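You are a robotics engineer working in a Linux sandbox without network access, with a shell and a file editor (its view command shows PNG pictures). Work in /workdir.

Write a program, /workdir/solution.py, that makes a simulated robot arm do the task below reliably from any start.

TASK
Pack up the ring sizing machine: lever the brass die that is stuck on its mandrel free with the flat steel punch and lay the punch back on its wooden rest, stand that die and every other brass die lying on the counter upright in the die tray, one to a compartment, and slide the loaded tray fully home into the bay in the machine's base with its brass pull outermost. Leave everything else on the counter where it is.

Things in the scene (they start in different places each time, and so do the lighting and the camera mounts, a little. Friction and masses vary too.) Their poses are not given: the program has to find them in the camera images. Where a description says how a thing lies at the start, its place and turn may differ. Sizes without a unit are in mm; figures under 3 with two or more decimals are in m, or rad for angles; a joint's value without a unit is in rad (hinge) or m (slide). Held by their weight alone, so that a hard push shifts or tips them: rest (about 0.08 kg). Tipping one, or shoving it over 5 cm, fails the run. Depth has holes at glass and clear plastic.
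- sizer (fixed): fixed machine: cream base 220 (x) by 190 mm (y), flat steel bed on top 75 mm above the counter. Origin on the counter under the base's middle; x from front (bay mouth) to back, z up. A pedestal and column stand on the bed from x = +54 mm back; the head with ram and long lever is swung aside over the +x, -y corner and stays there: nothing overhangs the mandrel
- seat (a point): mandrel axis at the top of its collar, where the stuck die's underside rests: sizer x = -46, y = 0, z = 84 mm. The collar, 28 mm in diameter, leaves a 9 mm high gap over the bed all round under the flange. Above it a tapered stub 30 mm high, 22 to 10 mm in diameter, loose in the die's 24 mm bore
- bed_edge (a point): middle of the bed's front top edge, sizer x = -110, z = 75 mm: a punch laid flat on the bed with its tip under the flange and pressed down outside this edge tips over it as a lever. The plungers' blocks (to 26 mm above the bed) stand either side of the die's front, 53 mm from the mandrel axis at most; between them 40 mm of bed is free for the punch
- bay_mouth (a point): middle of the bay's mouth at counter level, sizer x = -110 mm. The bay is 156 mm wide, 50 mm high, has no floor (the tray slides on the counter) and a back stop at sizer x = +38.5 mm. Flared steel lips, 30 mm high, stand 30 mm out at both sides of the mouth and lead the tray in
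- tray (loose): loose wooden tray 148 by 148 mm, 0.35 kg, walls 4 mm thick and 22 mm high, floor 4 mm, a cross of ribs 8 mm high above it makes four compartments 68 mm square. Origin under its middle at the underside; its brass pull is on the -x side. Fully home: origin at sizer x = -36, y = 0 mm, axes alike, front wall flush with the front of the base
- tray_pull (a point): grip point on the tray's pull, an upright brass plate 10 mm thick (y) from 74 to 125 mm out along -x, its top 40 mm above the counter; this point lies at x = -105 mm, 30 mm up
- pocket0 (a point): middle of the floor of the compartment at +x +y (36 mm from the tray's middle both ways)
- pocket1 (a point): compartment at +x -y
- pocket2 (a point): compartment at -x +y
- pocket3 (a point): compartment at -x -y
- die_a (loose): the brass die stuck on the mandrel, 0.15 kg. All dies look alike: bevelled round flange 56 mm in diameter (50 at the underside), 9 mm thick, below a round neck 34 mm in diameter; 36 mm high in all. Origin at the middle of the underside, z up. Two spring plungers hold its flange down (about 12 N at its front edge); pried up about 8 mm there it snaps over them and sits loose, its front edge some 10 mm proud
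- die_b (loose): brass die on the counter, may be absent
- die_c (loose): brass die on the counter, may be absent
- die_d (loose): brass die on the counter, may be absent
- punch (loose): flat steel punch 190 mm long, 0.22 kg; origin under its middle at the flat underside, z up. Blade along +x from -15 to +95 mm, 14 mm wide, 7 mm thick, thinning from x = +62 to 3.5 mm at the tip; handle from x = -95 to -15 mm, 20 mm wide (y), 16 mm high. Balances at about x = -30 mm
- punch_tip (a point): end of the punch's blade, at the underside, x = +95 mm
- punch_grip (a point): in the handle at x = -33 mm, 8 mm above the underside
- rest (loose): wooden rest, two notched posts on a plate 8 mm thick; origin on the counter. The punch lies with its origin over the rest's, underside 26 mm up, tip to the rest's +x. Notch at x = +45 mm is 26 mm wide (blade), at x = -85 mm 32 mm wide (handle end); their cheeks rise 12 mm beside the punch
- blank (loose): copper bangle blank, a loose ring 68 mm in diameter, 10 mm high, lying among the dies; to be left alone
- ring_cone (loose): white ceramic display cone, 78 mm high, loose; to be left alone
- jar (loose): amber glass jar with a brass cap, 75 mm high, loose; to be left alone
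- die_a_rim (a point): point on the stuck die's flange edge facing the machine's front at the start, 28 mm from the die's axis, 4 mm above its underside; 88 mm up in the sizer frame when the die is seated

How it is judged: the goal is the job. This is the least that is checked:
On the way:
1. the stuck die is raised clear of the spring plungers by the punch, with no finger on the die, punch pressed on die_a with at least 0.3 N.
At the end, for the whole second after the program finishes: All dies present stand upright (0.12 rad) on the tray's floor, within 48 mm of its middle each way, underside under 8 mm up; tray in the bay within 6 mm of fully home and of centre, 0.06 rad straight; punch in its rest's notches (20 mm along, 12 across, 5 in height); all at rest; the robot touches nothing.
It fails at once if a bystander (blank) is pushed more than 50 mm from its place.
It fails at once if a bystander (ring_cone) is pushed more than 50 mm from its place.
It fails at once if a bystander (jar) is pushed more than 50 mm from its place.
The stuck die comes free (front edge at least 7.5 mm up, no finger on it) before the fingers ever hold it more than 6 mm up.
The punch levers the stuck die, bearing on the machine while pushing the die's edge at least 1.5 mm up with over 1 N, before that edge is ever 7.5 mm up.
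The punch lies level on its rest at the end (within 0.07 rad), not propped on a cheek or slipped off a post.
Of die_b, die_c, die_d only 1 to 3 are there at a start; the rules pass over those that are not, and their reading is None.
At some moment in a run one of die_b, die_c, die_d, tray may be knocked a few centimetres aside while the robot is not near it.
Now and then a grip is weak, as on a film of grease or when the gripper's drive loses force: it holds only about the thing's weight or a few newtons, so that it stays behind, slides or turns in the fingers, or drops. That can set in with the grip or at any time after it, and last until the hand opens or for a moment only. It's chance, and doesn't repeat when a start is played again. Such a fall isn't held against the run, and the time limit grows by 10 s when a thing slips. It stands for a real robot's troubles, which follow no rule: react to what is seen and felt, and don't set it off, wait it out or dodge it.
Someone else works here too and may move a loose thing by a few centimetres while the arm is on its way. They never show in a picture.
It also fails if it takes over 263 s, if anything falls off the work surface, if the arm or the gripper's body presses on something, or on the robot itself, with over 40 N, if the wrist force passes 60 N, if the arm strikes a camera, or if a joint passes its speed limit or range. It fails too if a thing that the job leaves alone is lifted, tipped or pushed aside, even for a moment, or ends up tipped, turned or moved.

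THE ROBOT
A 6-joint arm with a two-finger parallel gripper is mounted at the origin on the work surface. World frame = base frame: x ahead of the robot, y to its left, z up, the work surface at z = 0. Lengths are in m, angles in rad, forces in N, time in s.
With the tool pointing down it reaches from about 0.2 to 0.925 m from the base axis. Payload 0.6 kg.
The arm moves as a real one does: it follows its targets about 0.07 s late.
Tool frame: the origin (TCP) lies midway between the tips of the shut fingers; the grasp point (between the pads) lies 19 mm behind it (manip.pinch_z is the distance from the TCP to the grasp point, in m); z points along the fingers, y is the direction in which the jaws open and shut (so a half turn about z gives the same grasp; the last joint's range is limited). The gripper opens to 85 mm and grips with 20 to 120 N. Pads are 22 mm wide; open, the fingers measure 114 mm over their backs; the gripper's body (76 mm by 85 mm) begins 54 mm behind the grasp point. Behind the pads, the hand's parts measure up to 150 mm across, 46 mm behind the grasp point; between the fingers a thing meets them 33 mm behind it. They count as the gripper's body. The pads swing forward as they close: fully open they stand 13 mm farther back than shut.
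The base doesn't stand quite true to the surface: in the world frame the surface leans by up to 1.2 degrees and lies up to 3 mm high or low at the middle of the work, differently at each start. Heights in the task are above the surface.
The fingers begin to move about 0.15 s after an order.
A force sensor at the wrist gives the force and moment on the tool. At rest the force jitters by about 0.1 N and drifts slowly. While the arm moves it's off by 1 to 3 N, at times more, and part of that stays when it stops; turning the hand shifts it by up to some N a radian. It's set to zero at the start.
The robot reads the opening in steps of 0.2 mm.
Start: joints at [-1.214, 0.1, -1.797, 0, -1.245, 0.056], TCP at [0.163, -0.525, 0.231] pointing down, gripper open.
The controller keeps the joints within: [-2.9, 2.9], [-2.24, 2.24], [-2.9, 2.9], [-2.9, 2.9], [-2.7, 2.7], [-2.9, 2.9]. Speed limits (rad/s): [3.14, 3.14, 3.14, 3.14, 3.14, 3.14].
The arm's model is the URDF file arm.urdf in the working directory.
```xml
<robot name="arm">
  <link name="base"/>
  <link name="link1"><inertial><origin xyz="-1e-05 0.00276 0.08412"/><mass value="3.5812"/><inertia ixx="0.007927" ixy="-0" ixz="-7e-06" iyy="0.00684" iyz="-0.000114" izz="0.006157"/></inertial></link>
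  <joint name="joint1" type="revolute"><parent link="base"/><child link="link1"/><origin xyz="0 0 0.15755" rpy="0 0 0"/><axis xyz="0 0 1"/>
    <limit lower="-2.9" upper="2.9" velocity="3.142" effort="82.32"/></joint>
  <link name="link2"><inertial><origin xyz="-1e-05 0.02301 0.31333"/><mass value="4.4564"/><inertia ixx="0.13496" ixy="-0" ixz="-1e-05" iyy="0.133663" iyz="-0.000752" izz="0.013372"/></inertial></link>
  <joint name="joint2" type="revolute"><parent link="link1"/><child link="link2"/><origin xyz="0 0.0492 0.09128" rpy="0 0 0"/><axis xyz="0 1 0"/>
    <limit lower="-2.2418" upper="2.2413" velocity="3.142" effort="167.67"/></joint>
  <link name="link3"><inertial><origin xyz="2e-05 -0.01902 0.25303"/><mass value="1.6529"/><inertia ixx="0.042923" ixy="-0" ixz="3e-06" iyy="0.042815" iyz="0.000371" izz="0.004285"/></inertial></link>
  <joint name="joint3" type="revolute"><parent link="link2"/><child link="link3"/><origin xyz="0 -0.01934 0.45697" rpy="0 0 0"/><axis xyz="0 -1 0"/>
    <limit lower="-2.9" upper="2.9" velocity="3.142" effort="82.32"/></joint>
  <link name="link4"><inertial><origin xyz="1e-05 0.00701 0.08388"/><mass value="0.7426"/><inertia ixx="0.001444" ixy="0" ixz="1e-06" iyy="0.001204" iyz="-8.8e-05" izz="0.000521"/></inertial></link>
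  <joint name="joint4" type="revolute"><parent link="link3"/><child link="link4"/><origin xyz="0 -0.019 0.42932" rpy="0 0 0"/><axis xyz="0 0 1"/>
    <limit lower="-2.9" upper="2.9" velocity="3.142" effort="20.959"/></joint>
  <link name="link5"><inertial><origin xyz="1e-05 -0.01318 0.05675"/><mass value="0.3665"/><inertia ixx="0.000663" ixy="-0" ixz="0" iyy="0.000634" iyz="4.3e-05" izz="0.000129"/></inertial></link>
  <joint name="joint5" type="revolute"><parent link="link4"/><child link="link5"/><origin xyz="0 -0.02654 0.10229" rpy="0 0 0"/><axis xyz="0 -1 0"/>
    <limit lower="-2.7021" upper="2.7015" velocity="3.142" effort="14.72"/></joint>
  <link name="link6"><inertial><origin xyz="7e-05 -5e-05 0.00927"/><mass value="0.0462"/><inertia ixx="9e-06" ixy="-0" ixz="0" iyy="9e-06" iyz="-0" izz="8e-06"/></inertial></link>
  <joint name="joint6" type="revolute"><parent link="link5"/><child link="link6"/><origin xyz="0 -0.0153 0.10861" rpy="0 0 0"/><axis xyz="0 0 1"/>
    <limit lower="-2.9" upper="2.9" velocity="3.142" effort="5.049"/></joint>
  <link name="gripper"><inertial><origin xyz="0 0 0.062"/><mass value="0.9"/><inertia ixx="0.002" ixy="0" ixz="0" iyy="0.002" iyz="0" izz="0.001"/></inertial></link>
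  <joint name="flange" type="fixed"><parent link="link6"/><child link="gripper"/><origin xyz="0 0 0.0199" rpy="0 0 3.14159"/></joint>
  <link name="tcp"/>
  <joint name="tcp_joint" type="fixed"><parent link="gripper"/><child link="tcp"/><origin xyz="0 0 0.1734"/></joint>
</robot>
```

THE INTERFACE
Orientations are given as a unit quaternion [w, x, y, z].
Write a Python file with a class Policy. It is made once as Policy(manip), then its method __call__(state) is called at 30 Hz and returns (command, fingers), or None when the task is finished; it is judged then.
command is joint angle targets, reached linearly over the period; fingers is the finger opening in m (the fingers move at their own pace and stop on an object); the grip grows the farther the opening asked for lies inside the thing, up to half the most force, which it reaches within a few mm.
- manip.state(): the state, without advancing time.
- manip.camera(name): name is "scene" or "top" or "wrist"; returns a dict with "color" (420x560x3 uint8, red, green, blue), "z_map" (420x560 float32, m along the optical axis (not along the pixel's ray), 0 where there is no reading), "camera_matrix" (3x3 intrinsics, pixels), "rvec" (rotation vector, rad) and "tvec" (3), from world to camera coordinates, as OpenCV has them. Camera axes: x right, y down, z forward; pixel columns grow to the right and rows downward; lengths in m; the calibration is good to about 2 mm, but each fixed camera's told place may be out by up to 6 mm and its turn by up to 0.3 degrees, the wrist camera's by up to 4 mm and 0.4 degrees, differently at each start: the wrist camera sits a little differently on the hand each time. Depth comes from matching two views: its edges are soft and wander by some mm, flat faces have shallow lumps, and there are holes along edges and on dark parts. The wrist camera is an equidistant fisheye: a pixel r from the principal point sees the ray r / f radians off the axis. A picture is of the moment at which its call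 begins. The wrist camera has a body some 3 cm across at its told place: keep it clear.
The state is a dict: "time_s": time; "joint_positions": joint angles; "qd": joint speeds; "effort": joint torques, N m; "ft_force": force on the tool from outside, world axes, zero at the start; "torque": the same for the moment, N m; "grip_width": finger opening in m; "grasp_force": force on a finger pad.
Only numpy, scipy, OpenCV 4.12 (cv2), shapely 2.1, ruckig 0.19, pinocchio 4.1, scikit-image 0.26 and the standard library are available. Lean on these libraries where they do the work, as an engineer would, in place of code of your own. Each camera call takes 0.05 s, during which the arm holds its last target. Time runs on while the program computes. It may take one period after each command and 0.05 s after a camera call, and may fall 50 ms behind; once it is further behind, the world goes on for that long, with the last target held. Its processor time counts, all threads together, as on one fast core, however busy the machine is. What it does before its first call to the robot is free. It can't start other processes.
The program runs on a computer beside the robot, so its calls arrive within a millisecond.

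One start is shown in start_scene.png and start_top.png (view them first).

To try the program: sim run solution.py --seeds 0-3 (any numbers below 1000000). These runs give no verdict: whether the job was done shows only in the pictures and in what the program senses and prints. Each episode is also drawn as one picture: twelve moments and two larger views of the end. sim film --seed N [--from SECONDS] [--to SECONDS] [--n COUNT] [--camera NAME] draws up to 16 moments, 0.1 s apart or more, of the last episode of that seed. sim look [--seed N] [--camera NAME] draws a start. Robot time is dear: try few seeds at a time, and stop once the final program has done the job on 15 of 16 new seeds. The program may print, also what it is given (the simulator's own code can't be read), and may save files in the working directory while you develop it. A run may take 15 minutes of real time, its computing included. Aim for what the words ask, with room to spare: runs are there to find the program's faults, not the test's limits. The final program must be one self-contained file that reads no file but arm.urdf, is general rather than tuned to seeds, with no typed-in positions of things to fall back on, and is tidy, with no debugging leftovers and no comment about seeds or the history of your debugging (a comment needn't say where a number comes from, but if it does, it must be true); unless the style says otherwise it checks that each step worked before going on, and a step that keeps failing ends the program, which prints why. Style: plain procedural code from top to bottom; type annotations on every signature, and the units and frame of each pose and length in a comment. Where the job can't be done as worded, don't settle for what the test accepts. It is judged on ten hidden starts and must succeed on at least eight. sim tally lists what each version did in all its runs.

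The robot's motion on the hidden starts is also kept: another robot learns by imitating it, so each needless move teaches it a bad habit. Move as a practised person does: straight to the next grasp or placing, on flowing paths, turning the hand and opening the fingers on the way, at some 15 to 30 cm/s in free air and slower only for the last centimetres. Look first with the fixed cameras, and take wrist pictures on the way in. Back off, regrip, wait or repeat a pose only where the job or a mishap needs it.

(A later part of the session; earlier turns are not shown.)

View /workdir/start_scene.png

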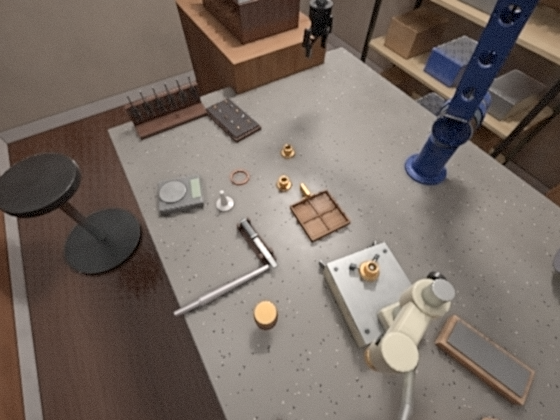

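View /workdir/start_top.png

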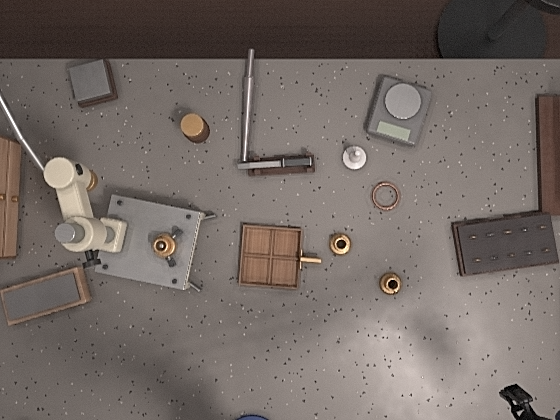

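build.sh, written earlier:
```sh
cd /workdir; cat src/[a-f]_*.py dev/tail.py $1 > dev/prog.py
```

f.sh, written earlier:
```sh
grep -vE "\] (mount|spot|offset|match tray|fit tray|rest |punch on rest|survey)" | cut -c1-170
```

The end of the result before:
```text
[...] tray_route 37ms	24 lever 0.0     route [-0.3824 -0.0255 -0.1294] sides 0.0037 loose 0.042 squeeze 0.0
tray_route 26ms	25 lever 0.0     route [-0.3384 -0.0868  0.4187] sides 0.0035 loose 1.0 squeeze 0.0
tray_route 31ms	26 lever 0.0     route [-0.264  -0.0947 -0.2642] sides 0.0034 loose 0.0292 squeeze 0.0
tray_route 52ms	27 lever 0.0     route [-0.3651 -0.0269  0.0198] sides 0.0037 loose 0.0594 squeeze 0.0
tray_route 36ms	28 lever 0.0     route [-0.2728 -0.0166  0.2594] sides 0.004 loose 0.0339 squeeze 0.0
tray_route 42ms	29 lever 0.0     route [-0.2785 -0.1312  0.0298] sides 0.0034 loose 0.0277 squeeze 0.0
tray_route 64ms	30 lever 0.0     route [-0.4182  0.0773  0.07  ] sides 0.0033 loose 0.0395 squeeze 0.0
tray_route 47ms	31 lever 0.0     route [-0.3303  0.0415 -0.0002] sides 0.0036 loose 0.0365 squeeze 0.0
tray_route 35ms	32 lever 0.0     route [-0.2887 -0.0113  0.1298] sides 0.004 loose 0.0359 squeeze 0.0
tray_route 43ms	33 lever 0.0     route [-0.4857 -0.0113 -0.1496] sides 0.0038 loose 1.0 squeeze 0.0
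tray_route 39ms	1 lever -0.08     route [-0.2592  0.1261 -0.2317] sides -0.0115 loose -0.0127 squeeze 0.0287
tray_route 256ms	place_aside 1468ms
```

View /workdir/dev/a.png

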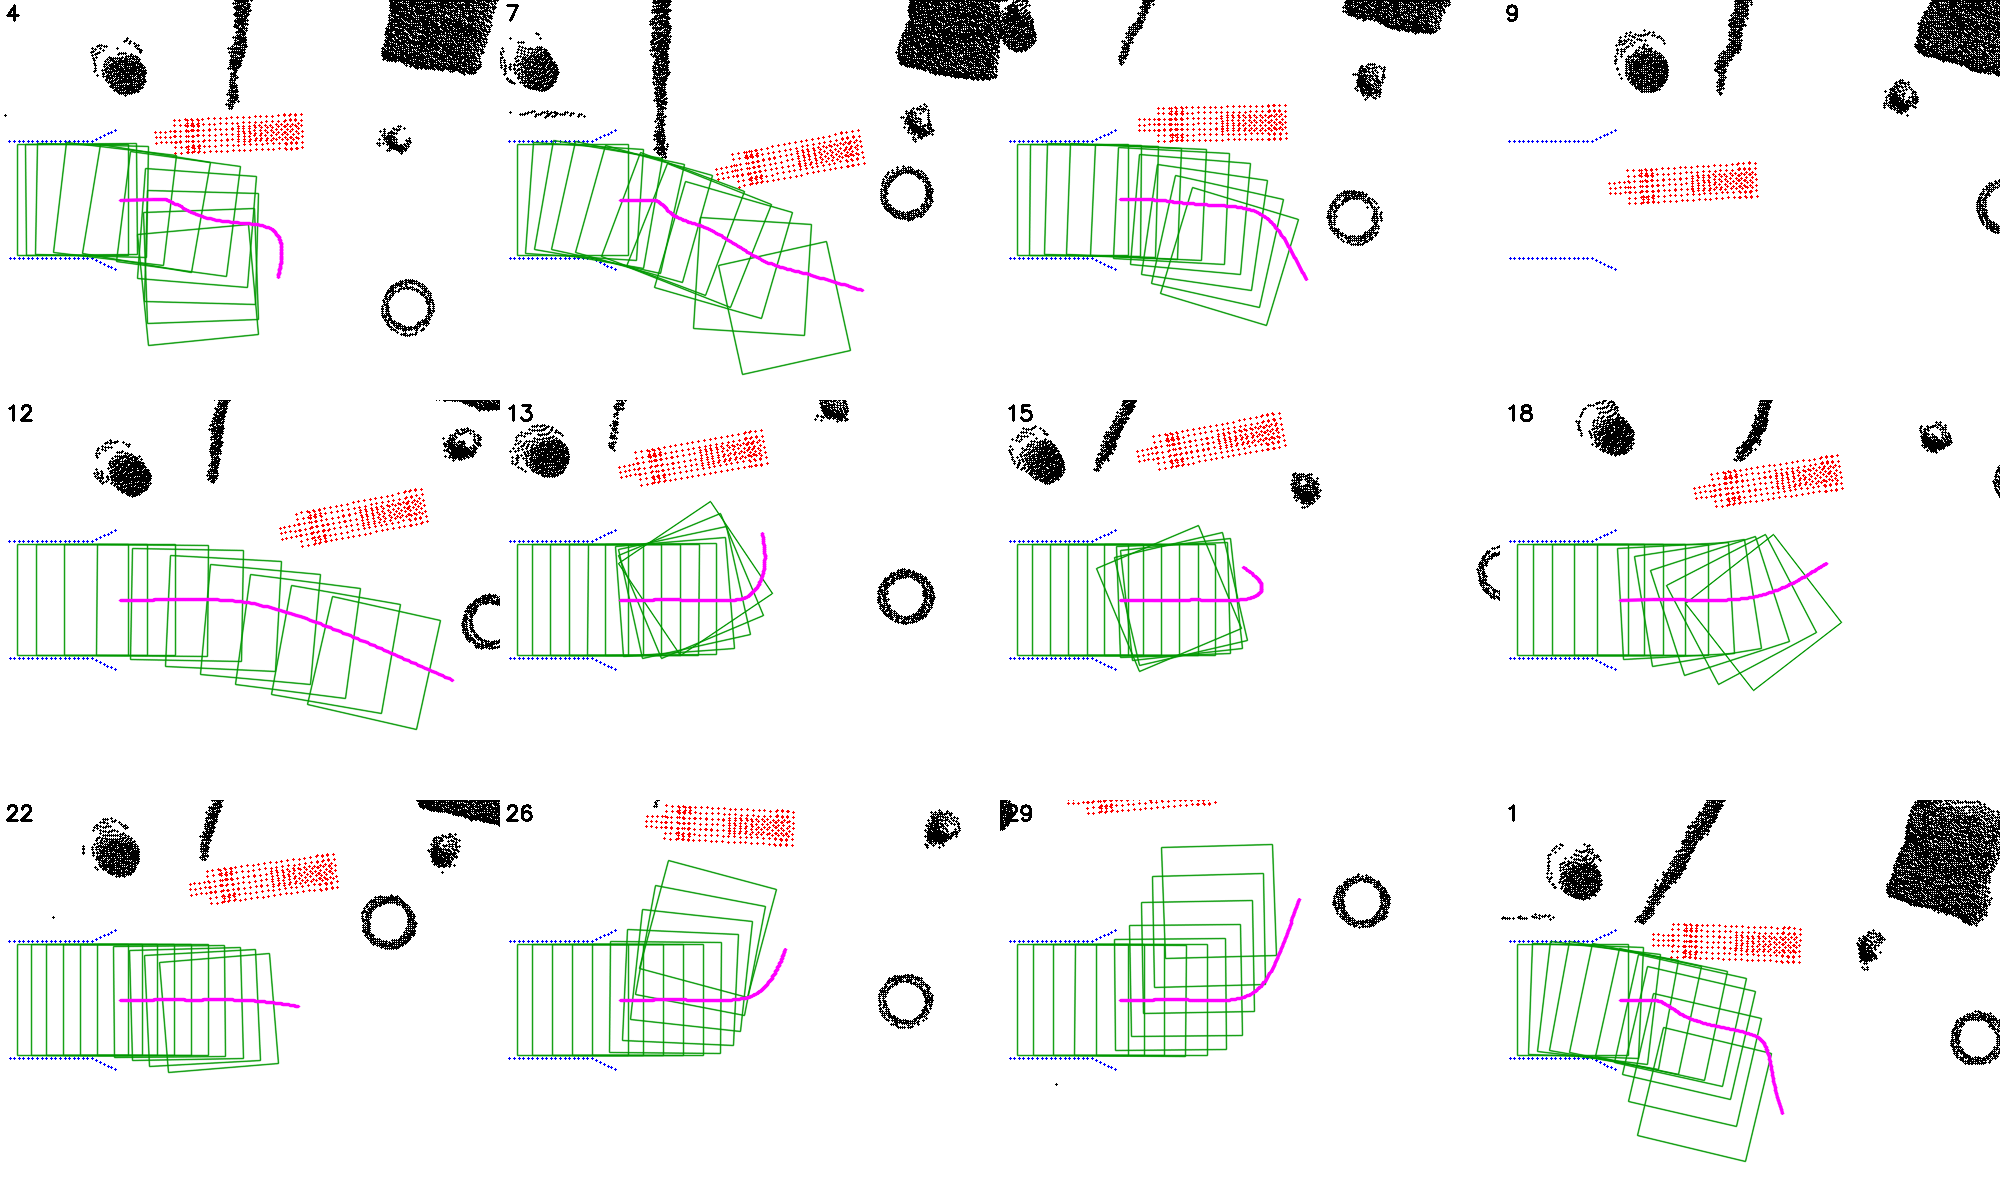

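```bash
cd /workdir && ls . dev src && wc -l src/* && cat src/a_head.py src/b_see.py
```

```bash
cd /workdir && cat src/c_find.py
```

```bash
cd /workdir && cat src/d_move.py
```

```bash
cd /workdir && head -c 29000 src/e_job.py
```

```bash
cd /workdir && tail -c +29001 src/e_job.py; cat dev/inj.py dev/f.sh dev/build.sh dev/tail.py dev/ed.py; sim tally
```

```text
.:
arm.urdf
data
dev
pics
src
start_scene.png
start_top.png

dev:
a.png
build.sh
cap.py
cap2.py
ed.py
f.sh
he.py
i1.py
inj.py
l.txt
l2.txt
last.txt
m.png
meas.py
pics.py
prog.py
rp.py
speed.py
starts.txt
t1.py
t10.py
t2.py
t3.py
t4.py
t5.py
t6.py
t7.py
t8.py
t9.py
tail.py
u.py

src:
a_head.py
b_see.py
c_find.py
d_move.py
e_job.py
  189 src/a_head.py
  246 src/b_see.py
  287 src/c_find.py
  403 src/d_move.py
  566 src/e_job.py
 1691 total
"""Pack up the ring sizing machine.

The stuck die is levered free with the punch, the punch goes back on its rest, all dies go
into the tray and the tray is slid into the machine's bay.

Units are m, rad, s and N unless a comment says otherwise. Frames:
  base     the robot's base, in which cameras and forces are reported.
  counter  the base frame tilted and lifted so that the counter is its plane z = 0. Every pose
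           and point is in this frame unless a comment names another.
  hand     origin at the TCP, z up along the fingers toward the wrist, y along the jaws' travel,
           x away from the wrist camera.
  sizer, tray, punch, rest, die: each thing's own frame, as in the task description.
"Coords" are a pose written as [x, y, z (m), roll, pitch, yaw (rad)].

Steps that move the arm are generators: each value they yield is one period's command.
"""
from collections.abc import Callable, Generator, Iterator, Sequence
from dataclasses import dataclass, field, replace
from functools import partial
from itertools import product
from typing import Any

import cv2
import numpy as np
import pinocchio as pin
import ruckig
from scipy import ndimage
from scipy.interpolate import BSpline
from scipy.optimize import least_squares
from scipy.spatial import cKDTree
from scipy.spatial.distance import cdist
from skimage.measure import LineModelND, ransac
from skimage.registration import phase_cross_correlation

Array = np.ndarray
Pose = pin.SE3
Command = tuple[Array, float]  # joint targets (rad) and finger opening (m)
type Step[Result] = Generator[Command, None, Result]


class Mishap(Exception):
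    """Something slipped, dropped or was in the way; the step may be tried again."""


class JobFailed(Exception):
    """A step cannot be done; the message says why."""


# -------------------------------------------------------------------------------------------------
# The things

MM = 1e-3
UP = np.array([0.0, 0.0, 1.0])

# Shapes as boxes [x0, x1, y0, y1, z0, z1] in the thing's own frame, written in mm, kept in m
PUNCH = MM * np.array([[-95, -15, -10, 10, 0, 16], [-15, 62, -7, 7, 0, 7], [62, 95, -7, 7, 0, 5]])
PUNCH_FROM_ABOVE = PUNCH - [0, 0, 0, 0, 0.05, 0]  # no underside for a fit to mistake for the top
REST = MM * np.array([
    [-100, 70, -22, 22, 0, 8], [-92, -78, -23, 23, 0, 26], [38, 52, -21, 21, 0, 26],
    [-92, -78, 16, 23, 0, 38], [-92, -78, -23, -16, 0, 38],
    [38, 52, 13, 21, 0, 38], [38, 52, -21, -13, 0, 38]])
LOADED_REST = np.vstack([REST, PUNCH + MM * np.array([0, 0, 0, 0, 26, 26])])
TRAY = MM * np.array([
    [-74, 74, -74, 74, 0, 4], [-74, 74, 70, 74, 0, 22], [-74, 74, -74, -70, 0, 22],
    [70, 74, -74, 74, 0, 22], [-74, -70, -74, 74, 0, 22],
    [-2, 2, -74, 74, 0, 12], [-74, 74, -2, 2, 0, 12], [-125, -74, -5, 5, 4, 40]])
TRAY_BRASS = MM * np.array([[-127, -74, -6, 6, 0, 42], [-78, -72, -26, 26, 0, 24]])
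DIE = MM * np.array([[-22, 22, -22, 22, 0, 9], [-15, 15, -15, 15, 0, 36]])  # roughly
SIZER = MM * np.array([  # base, lips, die with plungers' blocks, pedestal and column
    [-110, 110, -95, 95, 0, 75], [-142, -110, 76, 100, 0, 31], [-142, -110, -100, -76, 0, 31],
    [-88, -15, 18, 46, 0, 103], [-88, -15, -46, -18, 0, 103], [-75, -15, -30, 30, 0, 128],
    [30, 250, -250, 120, 0, 500]])
COLUMN_FRONT = MM * np.array([[35, 55, -45, 45, 0, top] for top in range(100, 300, 20)])  # sizer
# Outlines on the counter: the same, reaching above and below z = 0
TRAY_PLAN = MM * np.array([[-74, 74, -74, 74, -999, 999], [-125, -74, -5, 5, -999, 999]])
REST_PLAN = MM * np.array([[-100, 70, -22, 22, -999, 999], [70, 95, -7, 7, -999, 999]])
BED_PLAN = MM * np.array([[-110, 110, -95, 95, -999, 999]])

# Points and lengths, m, in the frame named
SEAT = np.array([-0.046, 0.0, 0.084])  # sizer: underside of the seated die
BED_EDGE = np.array([-0.110, 0.0, 0.075])  # sizer: the lever's fulcrum
LIP = np.array([[-0.110, 0.078], [-0.141, 0.093]])  # sizer: root and end of the +y lip, in plan
TRAY_HOME_X = -0.036  # sizer: the tray's origin when it is home
TRAY_HALF = 0.074
POCKETS = MM * np.array([[36, 36, 4], [36, -36, 4], [-36, 36, 4], [-36, -36, 4]])  # tray
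PUNCH_TIP = np.array([0.095, 0.0, 0.0])  # punch
PUNCH_GRIP = np.array([-0.032, 0.0, 0.008])  # punch
PUNCH_ON_REST = np.array([0.0, 0.0, 0.026])  # rest: the punch's origin
DIE_HEIGHT, FLANGE_RADIUS, NECK_RADIUS, BORE_RADIUS = 0.036, 0.028, 0.017, 0.012
HANDLE_WIDTH, PULL_WIDTH = 0.020, 0.010
TOPPLED = 1.92  # tilt of a die lying on its side, rad


@dataclass
class Scene:
    """What is known of the things on the counter."""
    sizer: Pose
    rest: Pose
    punch: Pose
    tray: Pose
    dies: list[Pose]  # those not yet in the tray, the next one first
    clutter: Array = field(default_factory=lambda: np.zeros((0, 3)))  # points of all else, m
    filled: set[int] = field(default_factory=set)  # compartments that hold a die
    stuck: bool = True  # whether the plungers still hold the first die


# -------------------------------------------------------------------------------------------------
# Geometry

def pose_of(coords: Sequence[float]) -> Pose:
    """The pose that has these coords."""
    coords = np.asarray(coords, float)
    return Pose(pin.rpy.rpyToMatrix(coords[3:]), coords[:3].copy())


def coords_of(pose: Pose) -> Array:
    """The coords of a pose, with the yaw between 0 and 2 pi like the last joint's range."""
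    roll, pitch, yaw = pin.rpy.matrixToRpy(pose.rotation)
    return np.r_[pose.translation, roll, pitch, yaw % (2 * np.pi)]


def at(point: Sequence[float], pitch: float = 0.0, yaw: float = 0.0) -> Pose:
    """The pose at a point (m), turned by yaw about z and then by pitch about the new y (rad)."""
    return pose_of([*point, 0.0, pitch, yaw])


def yaw_of(pose: Pose) -> float:
    """Heading of a pose's x axis, rad."""
    return float(np.arctan2(pose.rotation[1, 0], pose.rotation[0, 0]))


def tilt_of(pose: Pose) -> float:
    """Angle between a pose's z axis and that of its parent frame, rad."""
    return float(np.arccos(np.clip(pose.rotation[2, 2], -1.0, 1.0)))


def gap(first: Pose, second: Pose) -> float:
    """Distance (m) between two poses, seen from above."""
    return float(np.linalg.norm(first.translation[:2] - second.translation[:2]))


def into(pose: Pose, points: Array) -> Array:
    """Points (m) expressed in the frame of a pose."""
    return (points - pose.translation) @ pose.rotation


def out_of(pose: Pose, points: Array) -> Array:
    """Points (m) given in the frame of a pose, expressed in its parent frame."""
    return points @ pose.rotation.T + pose.translation


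def thin(points: Array, count: int) -> Array:
    """An even sample of no more than about twice count points."""
    return points[::max(1, len(points) // count)]


def box_distance(boxes: Array, points: Array) -> Array:
    """Signed distance (m) of points from a set of boxes in the same frame."""
    x, y, z = (np.maximum(boxes[:, 2 * i, None] - points[:, i],
                          points[:, i] - boxes[:, 2 * i + 1, None]) for i in range(3))
    outside = np.sqrt(np.maximum(x, 0) ** 2 + np.maximum(y, 0) ** 2 + np.maximum(z, 0) ** 2)
    return (outside + np.minimum(np.maximum(np.maximum(x, y), z), 0)).min(axis=0)


def top_points(boxes: Array, pose: Pose) -> Array:
    """Points (m) about 8 mm apart on the tops of boxes that are given in the frame of a pose."""
    grids = [np.meshgrid(np.linspace(x0, x1, int((x1 - x0) / 0.008) + 2),
                         np.linspace(y0, y1, int((y1 - y0) / 0.008) + 2), top)
             for x0, x1, y0, y1, _, top in boxes]
    return out_of(pose, np.vstack([np.reshape(grid, (3, -1)).T for grid in grids]))


def die_distance(points: Array, bottom: float = 0.0) -> Array:
    """Signed distance (m) of points in a die's frame from the die, its underside at z = bottom."""
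    section = np.array([[BORE_RADIUS, FLANGE_RADIUS, -1, 1, bottom, 0.009],
                        [BORE_RADIUS, NECK_RADIUS, -1, 1, 0, DIE_HEIGHT]])
    radius = np.hypot(points[:, 0], points[:, 1])
    return box_distance(section, np.c_[radius, np.zeros(len(points)), points[:, 2]])


def hand_boxes(opening: float) -> Array:
    """Boxes (m, hand frame) round the fingers at an opening (m), the body and the camera."""
    pad = opening / 2 / MM
    return MM * np.array([
        [-12, 12, pad, pad + 15, 0, 45], [-12, 12, -pad - 15, -pad, 0, 45],
        [-20, 20, pad, pad + 35, 35, 60], [-20, 20, -pad - 35, -pad, 35, 60],
        [-20, 20, -75, 75, 55, 120], [-40, 40, -45, 45, 73, 250], [-100, -40, -25, 20, 125, 170]])


# -------------------------------------------------------------------------------------------------
# From pictures to points

WORK_CENTRE = np.array([0.55, 0.0, 0.0])  # middle of the region that is searched, m
WORK_REACH = 0.55  # half the side of that region, m
PAD_HALF_WIDTH, OPEN_PAD_TIP = 0.010, 0.0146  # x and z of an open pad's corners, m, hand frame
TOP_BRASS_HUE, WRIST_BRASS_HUE = 28.5, 31.5  # degrees; redder than this is wood or copper


@dataclass
class View:
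    """The pixels of one picture that have depth and do not show the hand."""
    points: Array  # N x 3, m
    grey: Array  # N, brightness
    brass: Array  # N, bool
    wood: Array  # N, bool
    hand: Pose  # where the hand was
    eye: Array  # where the camera was, m


def camera_pose(picture: dict[str, Array]) -> Pose:
    """The told pose of a picture's camera, base frame."""
    rotation = cv2.Rodrigues(np.asarray(picture["rvec"], float))[0]
    return Pose(rotation, np.asarray(picture["tvec"], float)).inverse()


def pixel_rays(picture: dict[str, Array], fisheye: bool) -> Array:
    """Every pixel's ray in the camera frame, scaled to unit depth."""
    matrix = picture["camera_matrix"]
    rows, columns = np.indices(picture["z_map"].shape)
    x, y = (columns - matrix[0, 2]) / matrix[0, 0], (rows - matrix[1, 2]) / matrix[1, 1]
    angle = np.hypot(x, y) + 1e-9
    stretch = np.tan(angle) / angle if fisheye else 1.0
    return np.dstack([x * stretch, y * stretch, np.ones_like(x)]).astype(np.float32)


def fisheye_pixels(matrix: Array, points: Array) -> Array:
    """Pixels (column, row) at which the wrist camera sees points (m, camera frame)."""
    zero = np.zeros(3)
    return cv2.fisheye.projectPoints(points[None], zero, zero, matrix, np.zeros(4))[0][0]


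def sparse_points(picture: dict[str, Array], rays: Array, camera: Pose) -> Array:
    """A thinned point cloud (m) of a picture, in the parent frame of the camera's pose."""
    depth = picture["z_map"][::8, ::8]
    return out_of(camera, rays[::8, ::8][depth > 0] * depth[depth > 0, None])


def counter_plane(points: Array) -> Array:
    """[a, b, c] of the plane z = a x + b y + c (m) on which most points near z = 0 lie."""
    design = np.c_[points[:, :2], np.ones(len(points))]
    plane = np.zeros(3)
    for band in (0.03, 0.015, 0.008, 0.005, 0.003, 0.002):
        near = np.abs(design @ plane - points[:, 2]) < band
        if near.sum() < 30:
            raise JobFailed("a camera does not see the counter")
        plane = np.linalg.lstsq(design[near], points[near, 2], rcond=None)[0]
    return plane


def counter_pose(top_points: Array, wrist_points: Array) -> Pose:
    """The counter frame in the base frame, from two cameras' points (m, base frame).

    The slope is the mean of both. The height at the middle of the work is the nearer wrist
    camera's, drawn toward zero because the camera is less sure than the base's +-3 mm."""
    wrist_plane = counter_plane(wrist_points)
    slope = (counter_plane(top_points)[:2] + wrist_plane[:2]) / 2
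    middle = np.median(wrist_points[:, :2], axis=0)
    seen = wrist_plane @ np.r_[middle, 1.0] + slope @ (WORK_CENTRE[:2] - middle)
    height = np.clip(0.35 * seen, -0.002, 0.002) - slope @ WORK_CENTRE[:2]
    return pose_of([0.0, 0.0, height, slope[1], -slope[0], 0.0])


def wrist_mount(picture: dict[str, Array], told: Pose, opening: float) -> Pose:
    """The wrist camera's pose in the hand frame: the told one, moved and rolled until the
    outlines of the fully open pads (opening in m) lie where the picture shows them."""
    matrix = picture["camera_matrix"]
    grey = cv2.GaussianBlur(cv2.cvtColor(picture["color"], cv2.COLOR_RGB2GRAY), (0, 0), 0.8)
    slope_v, slope_u = np.gradient(np.log(grey + 60.0))
    reach = 18  # pixels
    shift_v, shift_u = np.mgrid[-reach:reach + 1, -reach:reach + 1]
    anchors, seen = [], []
    for side in (-1, 1):
        x, y, z = PAD_HALF_WIDTH, side * opening / 2, OPEN_PAD_TIP
        # A pad's outline, m, hand frame: across its tip, along its tip, up its far edge
        edges = np.array([[[-x, y + side * 0.006, z], [-x, y + side * 0.001, z]],
                          [[-0.8 * x, y, z], [0.8 * x, y, z]],
                          [[x, y, z + 0.005], [x, y, z + 0.025]]])
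        score = np.zeros(shift_u.shape)
        for start, end in edges:
            pixels = fisheye_pixels(matrix, into(told, np.linspace(start, end, 12)))
            along = (pixels[-1] - pixels[0]) / np.linalg.norm(pixels[-1] - pixels[0])
            brightening_outward = side * (slope_v * along[0] - slope_u * along[1])
            where = [shift_v + pixels[:, 1, None, None], shift_u + pixels[:, 0, None, None]]
            score += ndimage.map_coordinates(brightening_outward, where, order=1).mean(axis=0)
        fine = cv2.resize(score, None, fx=9, fy=9, interpolation=cv2.INTER_CUBIC)
        best_shift = (np.array(cv2.minMaxLoc(fine)[3]) - 4) / 9 - reach
        anchors.append(edges[1, 0])
        seen.append(fisheye_pixels(matrix, into(told, edges[1, :1]))[0] + best_shift)

    def moved(change: Array) -> Pose:
        return told * at(change[:3], yaw=change[3])

    def misfit(change: Array) -> Array:
        error = fisheye_pixels(matrix, into(moved(change), np.array(anchors))) - seen
        return np.r_[error.ravel() / 0.3, change / [0.003, 0.003, 0.003, 0.005]]

    change = least_squares(misfit, np.zeros(4), x_scale=MM).x
    DBG('mount', change * 1e3)
    if np.abs(change[:3]).max() > 0.008:
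        print("the pads were not found in the wrist picture; using the told camera mount")
        return told
    return moved(change)


def make_view(picture: dict[str, Array], rays: Array, camera: Pose, hand: Pose, opening: float,
              stride: int, brass_hue: float) -> View:
    """Turn every stride-th pixel into a point, leaving out the hand (fingers' opening in m).

    The counter is the reference: depth is rescaled and heights are levelled to put it at z = 0,
    and colours are balanced to make it grey."""
    sparse = sparse_points(picture, rays, camera)
    plane = counter_plane(sparse)
    level = plane @ np.r_[np.median(sparse[:, :2], axis=0), 1.0]
    scale = camera.translation[2] / (camera.translation[2] - level)
    depth = picture["z_map"][::stride, ::stride].ravel()
    raw = out_of(camera, rays[::stride, ::stride].reshape(-1, 3) * depth[:, None])
    points = camera.translation + (raw - camera.translation) * scale
    points[:, 2] = (raw[:, 2] - raw[:, :2] @ plane[:2] - plane[2]) * scale

    colour = picture["color"][::stride, ::stride].astype(np.float32)
    local = into(hand, points)
    on_hand = (depth > 0) & (local[:, 2] > -0.006) & (np.abs(local[:, 0]) < 0.05)
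    on_hand[on_hand] = box_distance(hand_boxes(opening + 0.008), local[on_hand]) < 0.005
    with_soft_edge = ndimage.maximum_filter(on_hand.reshape(colour.shape[:2]), 5).ravel()
    keep = (depth > 0) & (points[:, 2] > -0.02) & ~with_soft_edge

    tint = np.median(colour.reshape(-1, 3)[keep & (np.abs(points[:, 2]) < 0.003)][::20], axis=0)
    balanced = cv2.cvtColor(colour * (tint.mean() / tint), cv2.COLOR_RGB2HSV)
    hue, saturation, value = balanced.reshape(-1, 3).T  # hue in degrees
    coloured = (saturation > 0.15) & (value > 25)
    brass = coloured & (hue >= brass_hue) & ((hue < 48) | ((hue < 66) & (saturation > 0.3)))
    wood = coloured & ((hue < brass_hue) | (hue > 345))
    return View(points[keep], value[keep].astype(float), brass[keep], wood[keep], hand,
                camera.translation.copy())


# -------------------------------------------------------------------------------------------------
# Fitting shapes to points

# Which of its coords a fit may change
PLANAR, TILTING, BETWEEN_PADS, FREE = (0, 1, 5), (0, 1, 2, 3, 4), (0, 2, 4), (0, 1, 2, 3, 4, 5)
GOOD_FIT = 0.7  # share of the points that must lie on a fitted shape's surface


def grid_mean(points: Array, values: Array, centre: Array, half: int,
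              cell: float) -> tuple[Array, Array]:
    """The mean value in each cell (m) of a grid [x, y] of 2 half + 1 cells a side round a
    centre (m), and which cells hold any point."""
    size = 2 * half + 1
    i, j = (np.rint((points[:, k] - centre[k]) / cell).astype(int) + half for k in (0, 1))
    inside = (i >= 0) & (i < size) & (j >= 0) & (j < size)
    index = (i * size + j)[inside]
    count = np.bincount(index, minlength=size * size).reshape(size, size)
    total = np.bincount(index, values[inside], size * size).reshape(size, size)
    return (total / np.maximum(count, 1)).astype(np.float32), count > 0


def match_plan(points: Array, heights: Array, boxes: Array, centre: Array, reach: float,
               yaws: Array, cell: float) -> tuple[Pose, float]:
    """Slide and turn a shape over a map, in cells (m), of the heights (m) given for the points.

    Returns the best pose within reach (m) of the centre (m), and the share of the shape that
    the map bears out. Cells without points count neither way."""
    margin = 0.016  # of free counter round the shape, m
    half = int((np.hypot(np.abs(boxes[:, :2]).max(), np.abs(boxes[:, 2:4]).max()) + margin) / cell)
    x, y = np.mgrid[-half:half + 1, -half:half + 1] * cell
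    plan = np.max([top * np.clip(np.minimum(x - x0, x1 - x) / cell + 0.5, 0, 1)
                   * np.clip(np.minimum(y - y0, y1 - y) / cell + 0.5, 0, 1)
                   for x0, x1, y0, y1, _, top in boxes], axis=0)
    support = ndimage.binary_dilation(plan > 0, iterations=round(margin / cell))
    steps = round(reach / cell)
    mean, known = grid_mean(points, heights, centre, half + steps, cell)
    # Correlating these two sums plan^2 / 2 - (mean - plan)^2 over the known cells of the support
    template = np.dstack([support, plan, plan ** 2]).astype(np.float32)
    terms = np.dstack([-mean ** 2, 2 * mean, -0.5 * known]).astype(np.float32)
    best_gain, best_pose = -np.inf, Pose.Identity()
    for yaw in yaws:
        turn = cv2.getRotationMatrix2D((half, half), np.degrees(yaw), 1.0)
        gain = cv2.matchTemplate(terms, cv2.warpAffine(template, turn, plan.shape), cv2.TM_CCORR)
        _, peak, _, (j, i) = cv2.minMaxLoc(gain)
        if peak > best_gain:
            best_gain = peak
            best_pose = at([*centre[:2] + (np.array([i, j]) - steps) * cell, 0.0], yaw=yaw)
    return best_pose, best_gain / (0.5 * float((plan ** 2).sum()))


def fit_pose(points: Array, distance: Callable[[Array], Array], guess: Pose, free: Sequence[int],
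             slack: float = 0.008, eye: Array | None = None) -> tuple[Pose, float]:
    """Move a shape, given by its distance function, onto the points (m) within slack (m) of it.

    Returns its pose and the share of those points that end up on its surface. A thin wall also
    fits with its far face on the points; given the camera's place (m), that is ruled out."""
    local = into(guess, points)
    local = thin(local[np.abs(local).max(axis=1) < 0.15], 4000)
    local = thin(local[distance(local) < slack], 600)
    if len(local) < 40:
        return guess, 0.0
    unit = np.array([MM, MM, MM, 0.02, 0.02, 0.02])[list(free)]

    def moved(change: Array) -> Pose:
        coords = np.zeros(6)
        coords[list(free)] = change * unit
        return pose_of(coords)

    def misfit(change: Array) -> Array:
        return np.r_[distance(into(moved(change), local)) / MM, 0.1 * change]

    solve = partial(least_squares, misfit, loss="cauchy", f_scale=1.5, max_nfev=15, xtol=1e-2,
                    ftol=1e-3)
    result = solve(np.full(len(free), 0.5))
    if eye is not None:
        sample = thin(local, 250)
        to_eye = into(guess, eye) - sample
        nearer = sample + 0.006 * to_eye / np.linalg.norm(to_eye, axis=1, keepdims=True)

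        def misfit_as_seen(change: Array) -> float:
            off = distance(into(moved(change), np.vstack([sample, nearer]))).reshape(2, -1)
            return float(np.log1p((off.min(axis=0) / MM) ** 2).sum())

        best = result.x
        for axis in np.eye(len(free))[:1 + (1 in free)]:  # hop along x, and along y if it is free
            best = min((best + hop * axis for hop in np.arange(-6, 7, 1.5)), key=misfit_as_seen)
        if np.abs(best - result.x).max() > 2:
            result = solve(best)
    return guess * moved(result.x), float(np.mean(np.abs(result.fun[:len(local)]) < 2.5))


def best_guesses(points: Array, distance: Callable[[Array], Array],
                 guesses: list[Pose]) -> list[Pose]:
    """Poses of a shape, sorted so that the one with most points (m) near its surface is first."""
    sample = thin(points, 120)
    return sorted(guesses,
                  key=lambda guess: -np.exp(-(distance(into(guess, sample)) / 0.004) ** 2).sum())
```

```text
# -------------------------------------------------------------------------------------------------
# Finding things roughly, in the top view

def blobs(view: View, chosen: Array, cell: float) -> list[Array]:
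    """The areas that the chosen points cover, each as the centres [x, y] (m) of its cells (m)."""
    half = round(WORK_REACH / cell)
    share, _ = grid_mean(view.points, chosen, WORK_CENTRE, half, cell)
    covered = ndimage.binary_fill_holes(ndimage.binary_closing(share > 0.4, iterations=2))
    labels, _ = ndimage.label(ndimage.binary_opening(covered, iterations=2))
    return [WORK_CENTRE[:2] + (np.array(cells).T - half) * cell
            for cells in ndimage.value_indices(labels, ignore_value=0).values()]


def match_tray(view: View, centre: Array, reach: float, yaws: Array) -> tuple[Pose, float]:
    """The tray's rough pose within reach (m) of a point (m), by colour, and how much matched."""
    low = view.points[:, 2] < 0.046
    outline = TRAY_PLAN.copy()
    outline[:, 5] = 1.0
    coloured = (view.wood | view.brass)[low]
    return match_plan(view.points[low], coloured, outline, centre, reach, yaws, 0.004)


def spot_tray(view: View) -> Pose:
    """The tray's pose."""
    yaws = np.linspace(-np.pi, np.pi, 60, endpoint=False)
    wooden = [blob for blob in blobs(view, view.wood & (view.points[:, 2] < 0.03), 0.004)
              if 0.012 < len(blob) * 0.004 ** 2 < 0.045]
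    tray, matched = max((match_tray(view, blob.mean(axis=0), 0.024, yaws) for blob in wooden),
                        key=lambda match: match[1], default=(None, 0.0))
    DBG('spot tray', matched, len(wooden))
    if matched < 0.5:
        raise JobFailed("the tray is not to be seen")
    return tray


def spot_rest(view: View) -> Pose:
    """The pose of the rest with the punch on it."""
    match = partial(match_plan, view.points, view.points[:, 2], LOADED_REST)
    rough, _ = match(WORK_CENTRE, 0.35, np.linspace(-np.pi, np.pi, 36, endpoint=False), 0.005)
    yaws = yaw_of(rough) + np.linspace(-0.15, 0.15, 7)
    rest, matched = match(rough.translation, 0.03, np.r_[yaws, yaws + np.pi], 0.003)
    DBG('spot rest', matched)
    if matched < 0.3:
        raise JobFailed("the punch and its rest are not to be seen")
    return rest


def spot_dies(view: View, tray: Pose) -> list[Pose]:
    """The poses of the dies; the one on the mandrel comes first."""
    loose, seated = [], []
    off_tray = box_distance(TRAY_PLAN, into(tray, view.points[view.brass])) > 0.008
    brass = view.brass.copy()
    brass[view.brass] = off_tray
    for blob in blobs(view, brass, 0.003):
        centre, radius = cv2.minEnclosingCircle(blob.astype(np.float32) / MM)
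        if not 20 < radius < 38 or len(blob) * 0.003 ** 2 < 0.0011:
            continue
        centre = np.array(centre) * MM
        over_neck = np.linalg.norm(view.points[:, :2] - centre, axis=1) < NECK_RADIUS + 0.003
        top = np.percentile(view.points[over_neck, 2], 90)
        if 0.015 < top < 0.055:
            loose.append(at([*centre, 0.0]))
        elif 0.1 < top < 0.135:
            seated.append(at([*centre, SEAT[2]]))
    if len(seated) != 1:
        raise JobFailed("the die on the mandrel is not to be seen")
    return seated + sorted(loose, key=lambda die: gap(die, tray))


def spot_sizer(view: View, die: Pose) -> Pose:
    """The sizer's pose, from how its bed lies round the die on its mandrel."""
    centre = die.translation * [1, 1, 0]
    near = view.points[np.linalg.norm(view.points[:, :2] - centre[:2], axis=1) < 0.2]
    near = near[near[:, 2] < 0.09]

    def turned(yaw: float) -> Pose:
        return at(centre, yaw=yaw) * at([-SEAT[0], 0.0, 0.0])

    def misfit(yaw: float) -> float:
        local = into(turned(yaw), near)
        height = BED_EDGE[2] * np.clip(0.5 - box_distance(BED_PLAN, local) / 0.008, 0, 1)
        return float(np.minimum(np.abs(height - near[:, 2]), 0.04).mean())

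    rough = min(np.linspace(-np.pi, np.pi, 36, endpoint=False), key=misfit)
    return turned(min(rough + np.linspace(-0.1, 0.1, 21), key=misfit))


def clutter_in(view: View, scene: Scene) -> Array:
    """The points (m) of a picture that belong neither to the counter nor to a thing of the job."""
    height = view.points[:, 2]
    near = np.abs(view.points[:, :2] - WORK_CENTRE[:2]).max(axis=1) < WORK_REACH
    points = thin(view.points[near & (height < 0.14) & ((height > 0.012) | view.wood)], 12000)
    free = box_distance(TRAY_PLAN, into(scene.tray, points)) > 0.012
    free &= box_distance(REST_PLAN, into(scene.rest, points)) > 0.012
    free &= box_distance(SIZER, into(scene.sizer, points)) > 0.015
    for die in scene.dies:
        free &= np.linalg.norm(points[:, :2] - die.translation[:2], axis=1) > FLANGE_RADIUS + 0.012
    points = points[free]
    return points[cKDTree(points).query(points, k=[5])[0][:, 0] < 0.01]


def view_offset(top: View, wrist: View) -> Array:
    """The shift (m) that lays the counter's speckles in a top view onto those in a wrist view."""
    cell, patterns = 0.003, []
    for view in (wrist, top):
        bare = (np.abs(view.points[:, 2]) < 0.007) & ~view.wood & ~view.brass
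        grey, known = grid_mean(view.points[bare], view.grey[bare], wrist.hand.translation, 70, cell)
        around = ndimage.gaussian_filter(grey, 2) / (ndimage.gaussian_filter(known * 1.0, 2) + 1e-6)
        patterns.append(np.clip(grey - around, -30, 30) * known)
    offset = phase_cross_correlation(*patterns, upsample_factor=10, normalization=None)[0] * cell
    if np.linalg.norm(offset) > 0.025:
        raise JobFailed("the top and wrist cameras' pictures do not agree")
    return np.r_[offset, 0.0]


# -------------------------------------------------------------------------------------------------
# Finding things exactly, in a wrist view. A locate_ function looks within reach (m) of a guess
# and returns None if the thing is not there.

def fit_sizer(view: View, guess: Pose) -> Pose:
    """The sizer's pose from the outline of its bed; the guess if too little of that is seen."""
    sizer = guess
    for _ in range(2):
        local = into(sizer, view.points)
        rim = (np.abs(box_distance(BED_PLAN, local)) < 0.008) & (local[:, 0] < 0.04)
        points = view.points[rim & (local[:, 2] > 0.052) & (local[:, 2] < 0.073)]
        sizer, share = fit_pose(points, partial(box_distance, BED_PLAN), sizer, PLANAR)
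    DBG('sizer', len(points), share, (coords_of(guess.actInv(sizer))*1e3)[:2].round(1), yaw_of(guess.actInv(sizer)))
    return sizer if share > GOOD_FIT and len(points) > 100 else guess


def fit_tray(view: View, guess: Pose, slack: float) -> Pose | None:
    """The tray's pose from its walls, ribs and pull, if it is within slack (m) of a guess."""
    local = into(guess, view.points)
    parts = (view.wood & (local[:, 2] > 0.009)) | (view.brass & (local[:, 0] < -0.078))
    tray, share = fit_pose(view.points[parts], partial(box_distance, TRAY), guess, PLANAR, slack,
                           view.eye)
    DBG('fit tray', share, (coords_of(guess.actInv(tray))*1e3)[:2].round(1), yaw_of(guess.actInv(tray)))
    return tray if share > GOOD_FIT else None


def locate_tray(scene: Scene, view: View, guess: Pose, reach: float) -> Pose | None:
    """The tray's pose."""
    if scene.sizer.actInv(guess).translation[0] > BED_EDGE[0]:  # mostly hidden in the bay
        return fit_tray(view, guess, 0.03)
    yaws = yaw_of(guess) + np.linspace(-0.42, 0.42, 11)
    rough, matched = match_tray(view, guess.translation, reach, yaws)
    DBG('match tray', matched)
    return fit_tray(view, rough, 0.01) if matched > 0.15 else None


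def locate_rest(view: View, guess: Pose, reach: float, loaded: bool = False) -> Pose | None:
    """The pose of the rest, with or without the punch on it."""
    height = view.points[:, 2]
    if loaded:
        used, values, shape = height < 0.05, height, LOADED_REST
    else:  # the bare plate is low, so its colour counts as extra height
        used = (height < 0.004) | (view.wood & (height < 0.05))
        values, shape = height + 0.03 * view.wood, REST + [0, 0, 0, 0, 0, 0.03]
    rough, matched = match_plan(view.points[used], values[used], shape, guess.translation, reach,
                                yaw_of(guess) + np.linspace(-0.32, 0.32, 9), 0.003)
    wood = view.points[view.wood & (height > 0.003)]
    rest, share = fit_pose(wood, partial(box_distance, REST), rough, PLANAR)
    DBG('rest', matched, share, (coords_of(guess.actInv(rest))*1e3)[:2].round(1), yaw_of(guess.actInv(rest)))
    return rest if matched > (0.35 if loaded else 0.07) and share > GOOD_FIT else None


def steel_points(view: View) -> Array:
    """The points (m) above the counter that are neither wood nor brass."""
    return view.points[~view.wood & ~view.brass & (view.points[:, 2] > 0.004)]


def punch_on_rest(view: View, rest: Pose) -> Pose | None:
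    """The punch's pose, if it lies level in the notches of its rest."""
    points = steel_points(view)
    guess = rest * at(PUNCH_ON_REST)
    punch, share = fit_pose(points[points[:, 2] > 0.022], partial(box_distance, PUNCH_FROM_ABOVE), guess,
                            (0, 1, 2, 4, 5), 0.012)
    error = guess.actInv(punch)
    DBG('punch on rest', share, (error.translation*1e3).round(1), tilt_of(error), yaw_of(error))
    seated = np.all(np.abs(error.translation) < [0.01, 0.007, 0.0035]) and tilt_of(error) < 0.04
    return punch if share > GOOD_FIT and seated else None


def stray_punch(scene: Scene, view: View, centre: Array, reach: float) -> Pose | None:
    """The pose of the punch wherever it has fallen, within reach (m) of a point (m)."""
    points = steel_points(view)
    near = np.linalg.norm(points[:, :2] - centre[:2], axis=1) < reach + PUNCH_TIP[0]
    points = thin(points[near & (points[:, 2] < 0.105)], 3000)
    for boxes, pose in ((SIZER, scene.sizer), (TRAY, scene.tray), (REST, scene.rest)):
        points = points[box_distance(boxes, into(pose, points)) > 0.003]
    points = points[cKDTree(scene.clutter[:, :2]).query(points[:, :2])[0] > 0.01]
    if len(points) < 100:
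        return None
    line, on_line = ransac(points, LineModelND, 2, 0.013, max_trials=40, rng=0)
    points, axis = points[on_line], line.direction
    distance = partial(box_distance, PUNCH_FROM_ABOVE)
    guesses = [at(line.origin, -np.arcsin(way[2]), np.arctan2(way[1], way[0]))
               * at([slide, 0, -0.011], pitch)
               for way in (axis, -axis) for slide in np.arange(-0.03, 0.08, 0.01) for pitch in (0, -0.08)]
    fits = [fit_pose(points, distance, guess, FREE, 0.2)
            for guess in best_guesses(points, distance, guesses)[:4]]
    punch = best_guesses(points, distance, [pose for pose, _ in fits])[0]
    local = into(punch, points)
    along = local[np.abs(distance(local)) < 0.0025, 0]
    DBG('stray punch', len(points), len(along), (coords_of(punch)*[1e3,1e3,1e3,1,1,1]).round(2), np.ptp(along) if len(along) else 0)
    return punch if len(along) > GOOD_FIT * len(points) and np.ptp(along) > 0.11 else None


def locate_punch(scene: Scene, view: View, guess: Pose, reach: float) -> Pose | None:
    """The punch's pose, on its rest or elsewhere. Notes where the rest and tray are on the way."""
    rest = locate_rest(view, scene.rest, reach, loaded=True)
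    if rest is not None and (punch := punch_on_rest(view, rest)) is not None:
        scene.rest = rest
        return punch
    scene.tray = locate_tray(scene, view, scene.tray, reach) or scene.tray
    return stray_punch(scene, view, guess.translation, reach)


def punch_in_hand(view: View, expected: Pose) -> Pose:
    """The pose (hand frame) of the punch between the pads, given the one it should have."""
    points = into(view.hand, steel_points(view))
    points = points[(np.abs(points[:, 1]) < 0.007) & (np.linalg.norm(points, axis=1) < 0.09)]
    distance = partial(box_distance, PUNCH_FROM_ABOVE)
    guesses = [at([x, 0, z]) * expected * at(PUNCH_GRIP, pitch) * at(-PUNCH_GRIP)
               for x in (0, -0.015, 0.015) for z in (0, -0.01, 0.01, 0.02)
               for pitch in np.arange(-6, 7) * 0.14]
    guess = best_guesses(points, distance, guesses)[0]
    punch, share = fit_pose(points, distance, guess, BETWEEN_PADS, 0.012)
    DBG('punch in hand', share, len(points), (coords_of(expected.actInv(punch))*1e3)[[0,2,4]].round(1))
    if share < GOOD_FIT:
        raise Mishap("the punch is not to be seen between the fingers")
    return punch


def fit_die(points: Array, eye: Array) -> tuple[Pose, float]:
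    """The die pose that best explains brass points (m) seen from a place (m), and how well."""
    top = np.percentile(points[:, 2], 97)
    rim = points[points[:, 2] > top - 0.008, :2]
    middle = (rim.min(axis=0) + rim.max(axis=0)) / 2
    best = fit_pose(points, die_distance, at([*middle, top - DIE_HEIGHT]), TILTING, 0.03, eye)
    if best[1] > 0.88:
        return best
    centroid = points.mean(axis=0)
    guesses = [at([*centroid[:2], top - below], tilt, yaw) * at([0, 0, -0.014])
               for tilt, below in ((TOPPLED, 0.028), (0.6, 0.026)) for yaw in np.arange(12) * np.pi / 6]
    guesses = best_guesses(points, die_distance, [*guesses, at([*middle, top], np.pi)])
    fits = [fit_pose(points, die_distance, guess, TILTING, 0.03, eye) for guess in guesses[:2]]
    return max(best, *fits, key=lambda fit: fit[1])


def pocket_of(tray: Pose, die: Pose) -> int | None:
    """The compartment on whose floor a die stands upright, if any."""
    offsets = np.abs(POCKETS - into(tray, die.translation))
    inside = np.flatnonzero(np.all(offsets < [0.011, 0.011, 0.003], axis=1))
    return int(inside[0]) if len(inside) and tilt_of(die) < 0.08 else None


def locate_die(scene: Scene, view: View, guess: Pose, reach: float) -> Pose | None:
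    """The pose of the die nearest a guess, in any attitude, apart from those already loaded."""
    cell, half = 0.003, round((reach + FLANGE_RADIUS) / 0.003)
    points = view.points[view.brass & (view.points[:, 2] > 0.002)]
    points = points[box_distance(TRAY_BRASS, into(scene.tray, points)) > 0.003]
    covered = grid_mean(points, points[:, 2], guess.translation, half, cell)[1]
    cover = ndimage.gaussian_filter(covered * 1.0, 6, mode="constant")
    peaks = np.argwhere((cover == ndimage.maximum_filter(cover, 11)) & (cover > 0.18)) - half
    for peak in sorted(peaks[np.linalg.norm(peaks, axis=1) < reach / cell] * cell, key=np.linalg.norm):
        blob = points[np.linalg.norm(points[:, :2] - guess.translation[:2] - peak, axis=1) < 0.036]
        die, share = fit_die(blob, view.eye)
        DBG('die', len(blob), share, (die.translation*1e3).round(1), 'tilt', tilt_of(die), 'off', gap(die, guess))
        if share > GOOD_FIT and pocket_of(scene.tray, die) not in scene.filled:
            return die
    return None


def die_in_hand(view: View, expected: Pose) -> Pose:
    """The held die's pose (hand frame); the expected one unless the picture shows another."""
    points = into(view.hand, view.points[view.brass])
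    points = points[np.linalg.norm(points - out_of(expected, 0.015 * UP), axis=1) < 0.042]
    distance = partial(die_distance, bottom=-0.05)
    guesses = [at(-drop * UP) * expected for drop in (0.0, 0.005, 0.01, 0.015)]
    guess = best_guesses(points, distance, guesses)[0]
    die, share = fit_pose(points, distance, guess, BETWEEN_PADS, 0.02, into(view.hand, view.eye))
    DBG('die in hand', share, len(points), (coords_of(expected.actInv(die))*1e3)[[0,2,4]].round(1))
    return die if share > GOOD_FIT else expected
```

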